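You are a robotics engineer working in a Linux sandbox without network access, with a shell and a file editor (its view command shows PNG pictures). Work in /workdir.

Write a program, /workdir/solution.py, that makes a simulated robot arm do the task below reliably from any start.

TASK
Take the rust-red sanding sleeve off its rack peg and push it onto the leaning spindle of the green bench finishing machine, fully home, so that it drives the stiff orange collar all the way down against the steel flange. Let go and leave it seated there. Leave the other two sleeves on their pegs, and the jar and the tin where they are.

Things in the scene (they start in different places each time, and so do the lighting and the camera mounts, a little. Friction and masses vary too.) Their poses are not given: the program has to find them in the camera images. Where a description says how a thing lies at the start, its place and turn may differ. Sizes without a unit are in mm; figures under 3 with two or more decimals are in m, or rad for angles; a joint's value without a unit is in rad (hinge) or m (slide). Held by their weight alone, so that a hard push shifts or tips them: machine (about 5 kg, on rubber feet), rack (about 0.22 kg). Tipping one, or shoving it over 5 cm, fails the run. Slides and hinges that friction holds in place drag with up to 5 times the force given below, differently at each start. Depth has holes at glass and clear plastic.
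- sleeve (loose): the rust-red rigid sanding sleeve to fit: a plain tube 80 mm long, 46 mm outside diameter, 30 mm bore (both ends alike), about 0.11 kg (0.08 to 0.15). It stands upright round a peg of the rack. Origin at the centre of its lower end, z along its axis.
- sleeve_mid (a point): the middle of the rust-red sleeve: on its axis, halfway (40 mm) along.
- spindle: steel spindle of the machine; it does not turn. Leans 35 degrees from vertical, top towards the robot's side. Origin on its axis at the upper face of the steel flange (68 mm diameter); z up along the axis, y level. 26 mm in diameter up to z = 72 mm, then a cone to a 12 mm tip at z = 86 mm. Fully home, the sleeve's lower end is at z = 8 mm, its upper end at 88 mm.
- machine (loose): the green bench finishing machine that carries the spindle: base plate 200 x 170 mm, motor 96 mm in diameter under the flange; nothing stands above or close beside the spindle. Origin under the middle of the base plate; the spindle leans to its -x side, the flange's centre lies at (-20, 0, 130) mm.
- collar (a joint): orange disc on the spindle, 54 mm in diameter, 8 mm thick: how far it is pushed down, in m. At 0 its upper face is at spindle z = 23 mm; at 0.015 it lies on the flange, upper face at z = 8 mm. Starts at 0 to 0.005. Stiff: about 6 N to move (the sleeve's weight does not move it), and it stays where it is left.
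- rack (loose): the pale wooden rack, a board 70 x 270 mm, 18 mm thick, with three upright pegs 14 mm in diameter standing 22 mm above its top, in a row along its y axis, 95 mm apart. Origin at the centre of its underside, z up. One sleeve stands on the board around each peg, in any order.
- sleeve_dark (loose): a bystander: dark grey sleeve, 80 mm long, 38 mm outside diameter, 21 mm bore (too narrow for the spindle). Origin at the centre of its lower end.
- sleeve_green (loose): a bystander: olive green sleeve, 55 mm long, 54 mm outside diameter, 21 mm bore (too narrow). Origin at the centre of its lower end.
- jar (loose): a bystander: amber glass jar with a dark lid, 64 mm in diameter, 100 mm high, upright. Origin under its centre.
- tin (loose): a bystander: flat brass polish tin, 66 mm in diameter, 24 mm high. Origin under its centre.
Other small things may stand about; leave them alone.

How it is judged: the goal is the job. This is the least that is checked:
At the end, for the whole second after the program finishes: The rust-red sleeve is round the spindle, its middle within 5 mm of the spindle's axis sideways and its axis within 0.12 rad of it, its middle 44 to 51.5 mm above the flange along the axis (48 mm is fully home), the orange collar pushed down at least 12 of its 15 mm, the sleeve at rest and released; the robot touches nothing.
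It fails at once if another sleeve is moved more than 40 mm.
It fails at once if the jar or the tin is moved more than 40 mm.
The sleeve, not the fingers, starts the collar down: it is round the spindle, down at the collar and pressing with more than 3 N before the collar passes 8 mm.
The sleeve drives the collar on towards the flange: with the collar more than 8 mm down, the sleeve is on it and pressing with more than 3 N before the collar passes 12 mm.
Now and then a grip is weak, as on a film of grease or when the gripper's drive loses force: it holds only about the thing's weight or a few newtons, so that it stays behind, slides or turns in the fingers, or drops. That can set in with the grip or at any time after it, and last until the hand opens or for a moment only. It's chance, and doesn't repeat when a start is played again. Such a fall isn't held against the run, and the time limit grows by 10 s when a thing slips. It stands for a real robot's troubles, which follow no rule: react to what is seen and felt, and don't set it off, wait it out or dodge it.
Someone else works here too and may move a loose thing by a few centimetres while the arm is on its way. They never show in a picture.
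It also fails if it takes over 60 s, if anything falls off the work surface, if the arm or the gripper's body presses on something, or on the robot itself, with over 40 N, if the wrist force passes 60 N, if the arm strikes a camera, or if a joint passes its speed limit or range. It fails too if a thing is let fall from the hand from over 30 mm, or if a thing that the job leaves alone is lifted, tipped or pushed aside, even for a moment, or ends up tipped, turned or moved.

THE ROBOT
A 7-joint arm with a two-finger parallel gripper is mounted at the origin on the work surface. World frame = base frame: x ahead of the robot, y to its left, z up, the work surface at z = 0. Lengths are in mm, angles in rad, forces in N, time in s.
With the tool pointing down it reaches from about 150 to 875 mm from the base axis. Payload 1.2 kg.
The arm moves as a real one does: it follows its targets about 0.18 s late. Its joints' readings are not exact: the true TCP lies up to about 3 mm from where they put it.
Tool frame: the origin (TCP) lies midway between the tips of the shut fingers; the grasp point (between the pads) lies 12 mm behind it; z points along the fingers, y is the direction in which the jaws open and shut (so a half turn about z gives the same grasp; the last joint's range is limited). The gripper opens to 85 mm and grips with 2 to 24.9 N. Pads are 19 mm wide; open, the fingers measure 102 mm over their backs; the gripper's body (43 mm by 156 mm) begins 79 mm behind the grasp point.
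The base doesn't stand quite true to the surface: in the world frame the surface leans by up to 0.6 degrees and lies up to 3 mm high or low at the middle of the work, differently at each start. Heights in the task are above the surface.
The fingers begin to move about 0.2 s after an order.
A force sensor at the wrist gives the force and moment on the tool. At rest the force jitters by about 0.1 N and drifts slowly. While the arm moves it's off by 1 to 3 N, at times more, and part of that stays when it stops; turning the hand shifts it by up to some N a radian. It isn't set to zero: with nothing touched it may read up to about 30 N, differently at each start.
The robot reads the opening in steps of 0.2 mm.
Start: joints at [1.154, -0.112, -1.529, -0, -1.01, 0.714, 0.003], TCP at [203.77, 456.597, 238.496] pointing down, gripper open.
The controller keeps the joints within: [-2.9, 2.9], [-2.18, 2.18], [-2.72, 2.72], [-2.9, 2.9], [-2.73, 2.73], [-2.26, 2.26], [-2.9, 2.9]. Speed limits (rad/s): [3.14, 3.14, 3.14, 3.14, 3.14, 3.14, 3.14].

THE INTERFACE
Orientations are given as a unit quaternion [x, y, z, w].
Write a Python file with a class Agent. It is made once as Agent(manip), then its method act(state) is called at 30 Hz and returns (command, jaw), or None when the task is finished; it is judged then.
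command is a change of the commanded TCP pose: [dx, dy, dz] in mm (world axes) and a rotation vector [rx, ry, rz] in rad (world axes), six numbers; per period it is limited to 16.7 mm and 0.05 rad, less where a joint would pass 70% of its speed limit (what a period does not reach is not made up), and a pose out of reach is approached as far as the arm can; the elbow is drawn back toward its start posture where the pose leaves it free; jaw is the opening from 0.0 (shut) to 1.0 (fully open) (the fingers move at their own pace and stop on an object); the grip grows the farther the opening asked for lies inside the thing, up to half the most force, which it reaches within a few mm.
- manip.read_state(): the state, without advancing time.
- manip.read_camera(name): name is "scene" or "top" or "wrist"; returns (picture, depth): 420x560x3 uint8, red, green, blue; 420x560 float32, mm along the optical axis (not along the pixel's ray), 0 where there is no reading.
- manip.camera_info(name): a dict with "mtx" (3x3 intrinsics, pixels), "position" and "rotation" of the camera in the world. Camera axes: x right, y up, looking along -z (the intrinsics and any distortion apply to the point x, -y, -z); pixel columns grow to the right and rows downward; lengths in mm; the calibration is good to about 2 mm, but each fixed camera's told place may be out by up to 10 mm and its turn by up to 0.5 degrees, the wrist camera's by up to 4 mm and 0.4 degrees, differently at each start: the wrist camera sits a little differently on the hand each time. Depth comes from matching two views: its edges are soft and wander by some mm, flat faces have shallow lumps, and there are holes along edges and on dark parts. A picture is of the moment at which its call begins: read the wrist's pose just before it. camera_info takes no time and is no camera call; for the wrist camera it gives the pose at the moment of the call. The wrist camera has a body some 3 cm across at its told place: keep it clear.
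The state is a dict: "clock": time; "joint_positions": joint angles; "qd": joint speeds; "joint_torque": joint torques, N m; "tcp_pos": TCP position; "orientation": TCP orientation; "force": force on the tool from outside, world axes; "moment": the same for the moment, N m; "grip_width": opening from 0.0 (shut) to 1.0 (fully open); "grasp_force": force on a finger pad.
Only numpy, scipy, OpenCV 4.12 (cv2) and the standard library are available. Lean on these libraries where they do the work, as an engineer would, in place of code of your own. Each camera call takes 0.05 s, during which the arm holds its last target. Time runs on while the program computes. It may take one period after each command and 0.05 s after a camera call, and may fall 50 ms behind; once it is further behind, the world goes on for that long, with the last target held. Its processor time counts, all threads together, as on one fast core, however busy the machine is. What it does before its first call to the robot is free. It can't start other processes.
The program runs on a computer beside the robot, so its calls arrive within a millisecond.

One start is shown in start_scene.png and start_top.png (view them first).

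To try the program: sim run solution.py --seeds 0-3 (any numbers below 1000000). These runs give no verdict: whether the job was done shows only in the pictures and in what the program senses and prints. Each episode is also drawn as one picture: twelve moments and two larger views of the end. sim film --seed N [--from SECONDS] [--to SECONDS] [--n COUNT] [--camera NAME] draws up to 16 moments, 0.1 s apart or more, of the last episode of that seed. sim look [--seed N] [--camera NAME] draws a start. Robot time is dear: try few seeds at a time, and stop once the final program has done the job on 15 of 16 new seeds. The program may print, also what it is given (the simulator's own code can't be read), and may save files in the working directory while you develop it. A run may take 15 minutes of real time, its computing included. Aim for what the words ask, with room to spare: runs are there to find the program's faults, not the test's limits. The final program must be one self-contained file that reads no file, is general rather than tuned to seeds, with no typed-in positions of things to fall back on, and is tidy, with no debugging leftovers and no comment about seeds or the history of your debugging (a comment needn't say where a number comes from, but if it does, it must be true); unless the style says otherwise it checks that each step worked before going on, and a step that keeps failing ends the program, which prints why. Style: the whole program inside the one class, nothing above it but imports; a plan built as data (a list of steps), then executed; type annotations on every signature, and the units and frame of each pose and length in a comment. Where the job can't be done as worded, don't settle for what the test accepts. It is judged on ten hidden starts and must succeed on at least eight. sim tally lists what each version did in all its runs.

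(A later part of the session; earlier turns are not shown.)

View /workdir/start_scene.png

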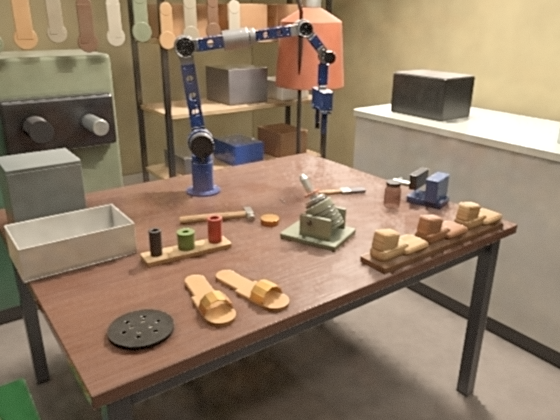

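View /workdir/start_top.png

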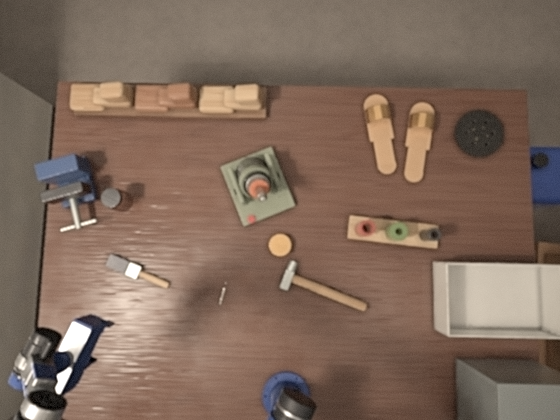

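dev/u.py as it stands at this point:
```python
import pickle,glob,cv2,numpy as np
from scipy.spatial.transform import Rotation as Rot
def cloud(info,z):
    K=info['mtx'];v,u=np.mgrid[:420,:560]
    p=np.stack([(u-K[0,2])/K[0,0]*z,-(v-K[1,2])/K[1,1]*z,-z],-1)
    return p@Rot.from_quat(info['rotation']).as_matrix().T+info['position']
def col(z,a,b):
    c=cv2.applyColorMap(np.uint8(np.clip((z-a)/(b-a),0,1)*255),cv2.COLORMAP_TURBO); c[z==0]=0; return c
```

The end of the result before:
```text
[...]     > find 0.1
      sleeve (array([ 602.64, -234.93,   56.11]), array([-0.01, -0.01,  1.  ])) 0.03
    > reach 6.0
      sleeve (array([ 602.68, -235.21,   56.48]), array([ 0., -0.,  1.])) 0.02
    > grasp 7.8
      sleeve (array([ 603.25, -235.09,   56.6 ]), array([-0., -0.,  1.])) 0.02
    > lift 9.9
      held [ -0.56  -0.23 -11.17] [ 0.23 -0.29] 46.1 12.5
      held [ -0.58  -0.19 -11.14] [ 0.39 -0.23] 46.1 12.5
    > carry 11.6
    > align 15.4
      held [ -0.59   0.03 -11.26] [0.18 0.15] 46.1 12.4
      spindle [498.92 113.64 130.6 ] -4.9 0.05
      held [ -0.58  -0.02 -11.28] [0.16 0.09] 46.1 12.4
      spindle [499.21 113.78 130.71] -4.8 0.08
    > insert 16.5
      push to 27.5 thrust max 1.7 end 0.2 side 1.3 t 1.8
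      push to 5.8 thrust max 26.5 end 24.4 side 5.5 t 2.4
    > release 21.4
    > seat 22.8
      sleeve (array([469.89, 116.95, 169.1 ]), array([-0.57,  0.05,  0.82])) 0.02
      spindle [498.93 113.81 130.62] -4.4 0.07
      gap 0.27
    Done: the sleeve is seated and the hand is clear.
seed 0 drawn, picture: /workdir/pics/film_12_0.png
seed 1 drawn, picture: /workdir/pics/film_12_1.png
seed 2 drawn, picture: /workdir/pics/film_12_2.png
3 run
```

View /workdir/pics/film_12_0.png

```bash
cd /workdir; cat > dev/t.py <<'E'
from u import *
import sys
np.set_printoptions(suppress=True,precision=1,linewidth=200)
L,V=pickle.load(open('dev/r_%s.pkl'%sys.argv[1],'rb'))
t0,t1,k=map(float,sys.argv[2:5]);f0=None
for tag,st,aim,sp in L[::int(k)]:
    if t0<=st['clock']<=t1:
        if f0 is None:f0=st['force']
        o,a=sp;f=st['force']-f0;d=st['tcp_pos']-o
        print(tag,'%.2f'%st['clock'],st['tcp_pos'],'aim h %.1f h %.1f'%((aim-o)@a,d@a),'lat',d-(d@a)*a,'F %.1f'%(f@a),f-(f@a)*a,'w %.1f g %.1f'%(st['grip_width']*85,st['grasp_force']))
E
python3 dev/t.py 4748 17.2 23 3; python3 dev/t.py 4748 3.5 5.6 3
```

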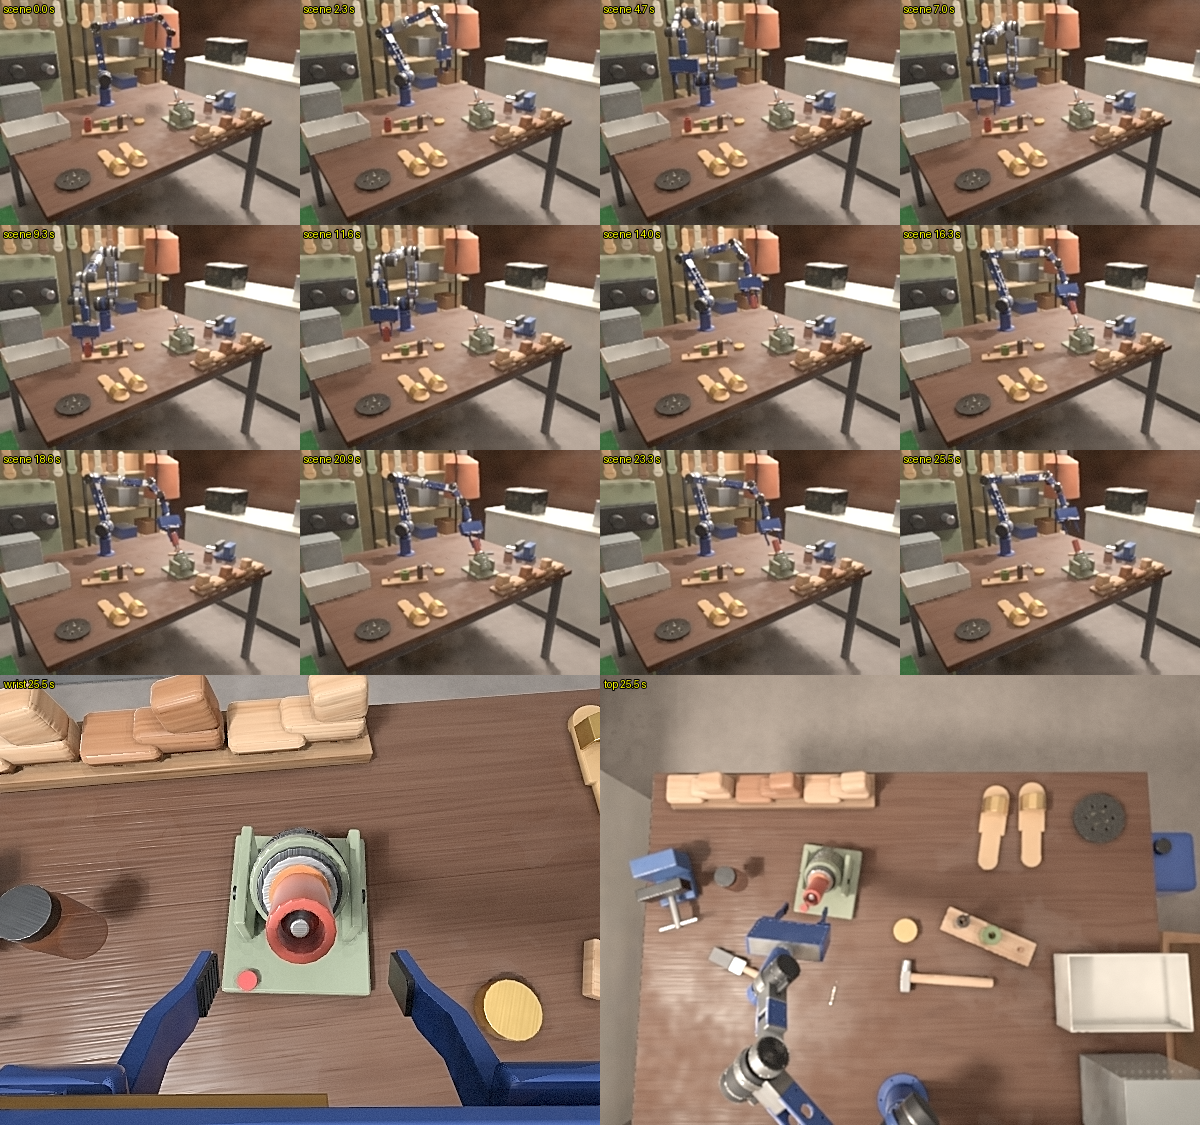

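```text
insert 17.30 [519.  223.7 239.6] aim h 129.4 h 128.2 lat [-0.7 -1.8 -0.4] F 0.0 [0. 0. 0.] w 45.3 g 12.4
insert 17.40 [519.  223.5 239.6] aim h 127.9 h 128.1 lat [-0.7 -1.9 -0.3] F 0.0 [ 0.1 -0.   0. ] w 45.3 g 12.4
insert 17.50 [519.5 223.4 239.4] aim h 123.4 h 127.7 lat [-0.5 -2.1 -0.2] F 0.0 [0.1 0.2 0.1] w 45.3 g 12.4
insert 17.60 [521.3 223.2 238.2] aim h 118.9 h 125.6 lat [ 0.1 -2.1  0.3] F -0.7 [-0.4  0.3 -0.3] w 45.3 g 12.4
insert 17.70 [524.  223.5 235.8] aim h 114.4 h 122.2 lat [ 0.9 -1.6  0.8] F 0.5 [-0.4  0.1 -0.3] w 45.3 g 12.4
insert 17.80 [526.3 222.9 231.7] aim h 109.9 h 117.5 lat [ 0.5 -1.9  0.5] F 0.3 [ 0.6 -0.   0.4] w 45.3 g 12.4
insert 17.90 [528.8 222.5 227.7] aim h 105.4 h 112.8 lat [ 0.3 -1.9  0.4] F -0.4 [0.2 0.9 0.1] w 45.3 g 12.4
insert 18.00 [531.3 222.2 223.8] aim h 100.9 h 108.1 lat [ 0.2 -1.9  0.3] F 0.1 [-0.3  0.7 -0.3] w 45.3 g 12.4
insert 18.10 [533.9 221.8 220.1] aim h 96.4 h 103.6 lat [ 0.1 -2.   0.3] F 0.2 [-0.2 -0.1 -0.1] w 45.3 g 12.4
insert 18.20 [536.4 221.6 216.3] aim h 91.9 h 99.0 lat [ 0.1 -1.9  0.2] F -0.5 [-0.5 -0.8 -0.3] w 45.3 g 12.4
insert 18.30 [538.9 221.3 212.5] aim h 87.4 h 94.5 lat [ 0.  -1.8  0.2] F -0.3 [ 0.7 -0.1  0.5] w 45.3 g 12.4
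insert 18.40 [541.4 221.1 208.8] aim h 82.9 h 90.0 lat [-0.  -1.8  0.1] F 0.1 [0.4 0.3 0.2] w 45.3 g 12.4
insert 18.50 [544.  220.8 205.1] aim h 78.4 h 85.5 lat [-0.1 -1.8  0.1] F -0.1 [-0.1 -0.2 -0.1] w 45.3 g 12.4
insert 18.60 [546.5 220.6 201.4] aim h 73.9 h 81.0 lat [-0.1 -1.7  0.1] F 0.4 [-0.4  0.7 -0.3] w 45.3 g 12.4
insert 18.70 [549.  220.3 197.7] aim h 69.4 h 76.5 lat [-0.2 -1.6  0. ] F -0.4 [ 0.3 -0.   0.2] w 45.3 g 12.4
insert 18.80 [551.5 220.1 193.9] aim h 64.9 h 72.0 lat [-0.2 -1.5 -0. ] F 0.3 [0.3 1.  0.1] w 45.3 g 12.4
insert 18.90 [554.  219.9 190.2] aim h 60.5 h 67.5 lat [-0.3 -1.4 -0.1] F -0.3 [0.3 0.2 0.2] w 45.3 g 12.4
insert 19.00 [556.5 219.5 186.6] aim h 57.2 h 63.1 lat [-0.3 -1.6 -0.1] F -0.2 [-0.2 -0.7 -0. ] w 45.3 g 12.4
insert 19.10 [558.7 219.1 183.5] aim h 55.2 h 59.2 lat [-0.3 -1.7 -0. ] F -0.1 [ 0.1 -0.2  0.1] w 45.3 g 12.4
insert 19.20 [560.3 218.8 181.2] aim h 54.0 h 56.4 lat [-0.2 -1.7 -0. ] F 0.4 [0.1 0.  0.1] w 45.3 g 12.4
insert 19.30 [561.5 218.7 179.7] aim h 52.6 h 54.6 lat [-0.1 -1.7  0. ] F 0.2 [-0.2  0.1 -0.1] w 45.3 g 12.4
insert 19.40 [562.4 218.7 178.6] aim h 51.2 h 53.1 lat [-0.  -1.7  0.1] F -0.5 [-0.3 -0.2 -0.2] w 45.3 g 12.4
insert 19.50 [563.3 218.5 177.4] aim h 49.8 h 51.7 lat [-0.  -1.7  0.1] F -0.0 [0.2 0.2 0.1] w 45.3 g 12.4
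insert 19.60 [563.9 218.5 176.8] aim h 48.4 h 50.8 lat [ 0.1 -1.6  0.2] F 6.2 [-0.1 -0.2 -0.1] w 45.3 g 12.4
insert 19.70 [564.1 218.6 176.7] aim h 47.1 h 50.6 lat [ 0.2 -1.6  0.3] F 11.5 [-0.9 -1.  -0.6] w 45.3 g 12.4
insert 19.80 [564.5 218.5 176. ] aim h 46.0 h 49.8 lat [ 0.2 -1.6  0.3] F 11.8 [-1.1 -0.9 -0.7] w 45.3 g 12.4
insert 19.90 [565.1 218.4 175.2] aim h 44.9 h 48.8 lat [ 0.2 -1.6  0.3] F 12.0 [-1.6 -1.4 -1. ] w 45.3 g 12.4
insert 20.00 [565.7 218.3 174.4] aim h 43.7 h 47.8 lat [ 0.2 -1.6  0.3] F 11.6 [-1.2 -1.2 -0.7] w 45.3 g 12.4
insert 20.10 [566.3 218.3 173.5] aim h 42.6 h 46.7 lat [ 0.2 -1.6  0.3] F 11.6 [-1.4 -1.6 -0.8] w 45.3 g 12.4
insert 20.20 [566.9 218.2 172.7] aim h 41.5 h 45.7 lat [ 0.2 -1.6  0.3] F 11.9 [-1.5 -1.5 -0.9] w 45.3 g 12.4
insert 20.30 [567.5 218.1 171.9] aim h 40.3 h 44.7 lat [ 0.2 -1.6  0.3] F 11.8 [-1.7 -1.2 -1. ] w 45.3 g 12.4
insert 20.40 [568.1 218.  171.1] aim h 39.2 h 43.7 lat [ 0.2 -1.6  0.3] F 11.8 [-1.9 -1.4 -1.2] w 45.3 g 12.4
insert 20.50 [568.7 217.9 170.2] aim h 38.1 h 42.6 lat [ 0.2 -1.7  0.3] F 11.6 [-2.  -1.5 -1.2] w 45.3 g 12.4
insert 20.60 [569.3 217.9 169.2] aim h 36.9 h 41.5 lat [ 0.2 -1.7  0.3] F 11.3 [-1.5 -1.4 -0.9] w 45.3 g 12.4
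insert 20.70 [570.  217.8 168.3] aim h 35.8 h 40.3 lat [ 0.2 -1.7  0.3] F 11.1 [-1.7 -1.3 -1.1] w 45.3 g 12.4
insert 20.80 [570.6 217.7 167.4] aim h 34.7 h 39.2 lat [ 0.2 -1.7  0.3] F 11.8 [-1.7 -1.5 -1. ] w 45.3 g 12.4
insert 20.90 [571.2 217.6 166.5] aim h 33.5 h 38.1 lat [ 0.2 -1.7  0.3] F 11.4 [-1.8 -1.3 -1.1] w 45.3 g 12.4
insert 21.00 [571.9 217.5 165.6] aim h 32.4 h 37.0 lat [ 0.2 -1.7  0.3] F 11.9 [-1.9 -1.5 -1.2] w 45.3 g 12.4
insert 21.10 [572.3 217.4 165. ] aim h 31.3 h 36.2 lat [ 0.2 -1.7  0.3] F 16.4 [-2.  -1.4 -1.3] w 45.3 g 12.4
insert 21.20 [572.4 217.4 164.9] aim h 30.4 h 36.1 lat [ 0.3 -1.7  0.3] F 20.9 [-2.5 -1.9 -1.6] w 45.3 g 12.4
insert 21.30 [572.5 217.5 164.9] aim h 29.7 h 36.1 lat [ 0.3 -1.7  0.4] F 24.2 [-3.  -2.2 -1.9] w 45.3 g 12.4
insert 21.40 [572.7 217.4 164.8] aim h 29.0 h 35.9 lat [ 0.4 -1.7  0.4] F 26.0 [-2.9 -2.  -1.9] w 45.1 g 12.4
insert 21.50 [573.  217.4 164.7] aim h 28.4 h 35.6 lat [ 0.6 -1.7  0.5] F 25.7 [-3.2 -2.7 -2. ] w 45.1 g 12.5
insert 21.60 [573.2 217.4 164.6] aim h 27.8 h 35.4 lat [ 0.7 -1.7  0.6] F 27.7 [-3.5 -2.8 -2.2] w 45.1 g 12.4
insert 21.70 [573.6 217.4 164.5] aim h 28.6 h 35.1 lat [ 0.9 -1.7  0.8] F 26.9 [-3.8 -2.9 -2.4] w 45.1 g 12.4
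insert 21.80 [573.6 217.4 164.5] aim h 30.1 h 35.1 lat [ 0.9 -1.7  0.7] F 26.9 [-3.6 -2.7 -2.3] w 45.1 g 12.4
insert 21.90 [573.6 217.4 164.5] aim h 31.6 h 35.2 lat [ 0.9 -1.7  0.8] F 24.8 [-3.7 -2.4 -2.4] w 45.1 g 12.4
insert 22.00 [573.5 217.4 164.5] aim h 33.1 h 35.2 lat [ 0.8 -1.7  0.7] F 21.1 [-3.2 -1.8 -2.1] w 45.1 g 12.4
insert 22.10 [573.4 217.4 164.6] aim h 34.6 h 35.3 lat [ 0.8 -1.7  0.7] F 16.4 [-2.2 -1.3 -1.4] w 45.1 g 12.4
insert 22.20 [573.3 217.4 164.6] aim h 36.1 h 35.4 lat [ 0.7 -1.7  0.7] F 11.0 [-1.2 -0.7 -0.8] w 45.1 g 12.4
release 22.30 [573.2 217.4 164.6] aim h 36.1 h 35.4 lat [ 0.7 -1.7  0.6] F 7.1 [-0.2 -0.1 -0.1] w 45.1 g 12.4
release 22.40 [573.2 217.4 164.6] aim h 36.1 h 35.4 lat [ 0.6 -1.8  0.6] F 6.0 [0.3 0.3 0.2] w 45.1 g 12.4
release 22.50 [571.7 215.6 162.2] aim h 36.1 h 34.2 lat [-1.5 -3.4 -0.8] F 1.1 [ 0.1 -0.3  0.1] w 53.2 g 0.0
release 22.60 [571.5 215.4 161.7] aim h 36.1 h 33.9 lat [-1.9 -3.6 -1. ] F 0.8 [0.6 0.3 0.4] w 65.6 g 0.0
release 22.70 [571.2 215.4 161.8] aim h 36.1 h 34.1 lat [-2.1 -3.6 -1.1] F 0.7 [0.6 0.3 0.4] w 78.6 g 0.0
release 22.80 [571.  215.5 162.1] aim h 36.1 h 34.5 lat [-2.1 -3.6 -1.1] F 0.5 [0.6 0.2 0.4] w 84.2 g 0.0
release 22.90 [570.9 215.6 162.4] aim h 36.1 h 34.8 lat [-2.  -3.4 -1.1] F 0.6 [0.7 0.3 0.4] w 84.8 g 0.0
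release 23.00 [570.6 215.8 162.6] aim h 41.2 h 35.2 lat [-2.  -3.3 -1.1] F 0.6 [0.5 0.1 0.3] w 85.0 g 0.0
find 3.55 [ 381.8 -221.6  278.7] aim h 186.9 h 199.6 lat [-105.8 -457.1  -24.2] F 0.0 [0. 0. 0.] w 85.0 g 0.0
find 3.65 [ 387.8 -244.9  278.7] aim h 182.2 h 194.2 lat [-102.9 -479.9  -19.8] F 1.7 [-1.   1.  -0.8] w 85.0 g 0.0
find 3.75 [ 393.1 -266.1  278.6] aim h 178.2 h 189.3 lat [-100.3 -500.6  -15.8] F 1.7 [ 0.1  1.2 -0.1] w 85.0 g 0.0
find 3.85 [ 397.8 -284.7  278.6] aim h 174.9 h 184.9 lat [ -98.1 -518.9  -12.3] F 1.4 [1.2 0.9 0.7] w 85.0 g 0.0
find 3.95 [ 401.9 -300.8  278.6] aim h 172.2 h 181.2 lat [ -96.2 -534.6   -9.2] F 1.4 [-0.1  1.8 -0.3] w 85.0 g 0.0
find 4.05 [ 406.3 -313.8  278.9] aim h 170.4 h 177.8 lat [ -93.6 -547.4   -6.1] F 2.0 [0.5 0.8 0.3] w 85.0 g 0.0
find 4.15 [ 410.2 -323.6  279.3] aim h 169.3 h 175.0 lat [ -91.3 -556.9   -3.5] F 1.4 [0.2 0.  0.1] w 85.0 g 0.0
find 4.25 [ 413.  -330.   279.4] aim h 169.1 h 173.0 lat [ -89.6 -563.1   -1.7] F 2.2 [0.5 0.2 0.3] w 85.0 g 0.0
find 4.35 [ 414.7 -333.   279.5] aim h 169.1 h 171.9 lat [ -88.7 -566.1   -0.7] F 1.5 [-0.1  0.7 -0.1] w 85.0 g 0.0
find 4.45 [ 415.5 -334.1  279.6] aim h 169.1 h 171.4 lat [ -88.1 -567.1   -0.2] F 1.6 [ 0.   1.4 -0.1] w 85.0 g 0.0
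find 4.55 [ 415.9 -334.4  279.7] aim h 169.1 h 171.2 lat [ -87.8 -567.3    0.1] F 1.8 [ 0.2  1.3 -0. ] w 85.0 g 0.0
find 4.65 [ 415.9 -334.   279.7] aim h 169.9 h 171.2 lat [ -87.8 -567.     0. ] F 1.8 [0.2 1.1 0. ] w 85.0 g 0.0
find 4.75 [ 415.8 -332.8  278.7] aim h 169.1 h 170.6 lat [ -88.2 -565.7   -0.4] F 2.4 [-0.1  0.6 -0.1] w 85.0 g 0.0
find 4.85 [ 415.4 -334.6  277.5] aim h 169.1 h 169.8 lat [ -89.2 -567.5   -0.9] F 1.5 [0.2 0.7 0. ] w 85.0 g 0.0
find 4.95 [ 413.6 -337.2  277. ] aim h 169.1 h 170.1 lat [ -90.8 -570.    -1.7] F 1.8 [0.3 1.3 0. ] w 85.0 g 0.0
find 5.05 [ 412.2 -339.   276.8] aim h 169.1 h 170.6 lat [ -91.9 -571.9   -2.3] F 1.9 [ 0.   0.9 -0.1] w 85.0 g 0.0
find 5.15 [ 412.3 -338.9  276.8] aim h 169.1 h 170.5 lat [ -91.8 -571.8   -2.2] F 1.9 [-0.6  0.9 -0.5] w 85.0 g 0.0
find 5.25 [ 412.9 -337.8  276.4] aim h 169.1 h 169.9 lat [ -91.5 -570.7   -2.2] F 2.2 [0.1 0.2 0.1] w 85.0 g 0.0
find 5.35 [ 413.6 -336.5  275.8] aim h 169.1 h 169.2 lat [ -91.3 -569.3   -2.1] F 2.3 [0.4 1.2 0.1] w 85.0 g 0.0
find 5.45 [ 413.5 -336.4  275.4] aim h 169.1 h 168.9 lat [ -91.5 -569.1   -2.3] F 2.2 [ 0.1  1.1 -0. ] w 85.0 g 0.0
reach 5.60 [ 413.3 -336.4  275.1] aim h 168.7 h 168.8 lat [ -91.8 -569.1   -2.5] F 2.1 [ 0.   0.9 -0.1] w 85.0 g 0.0
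```

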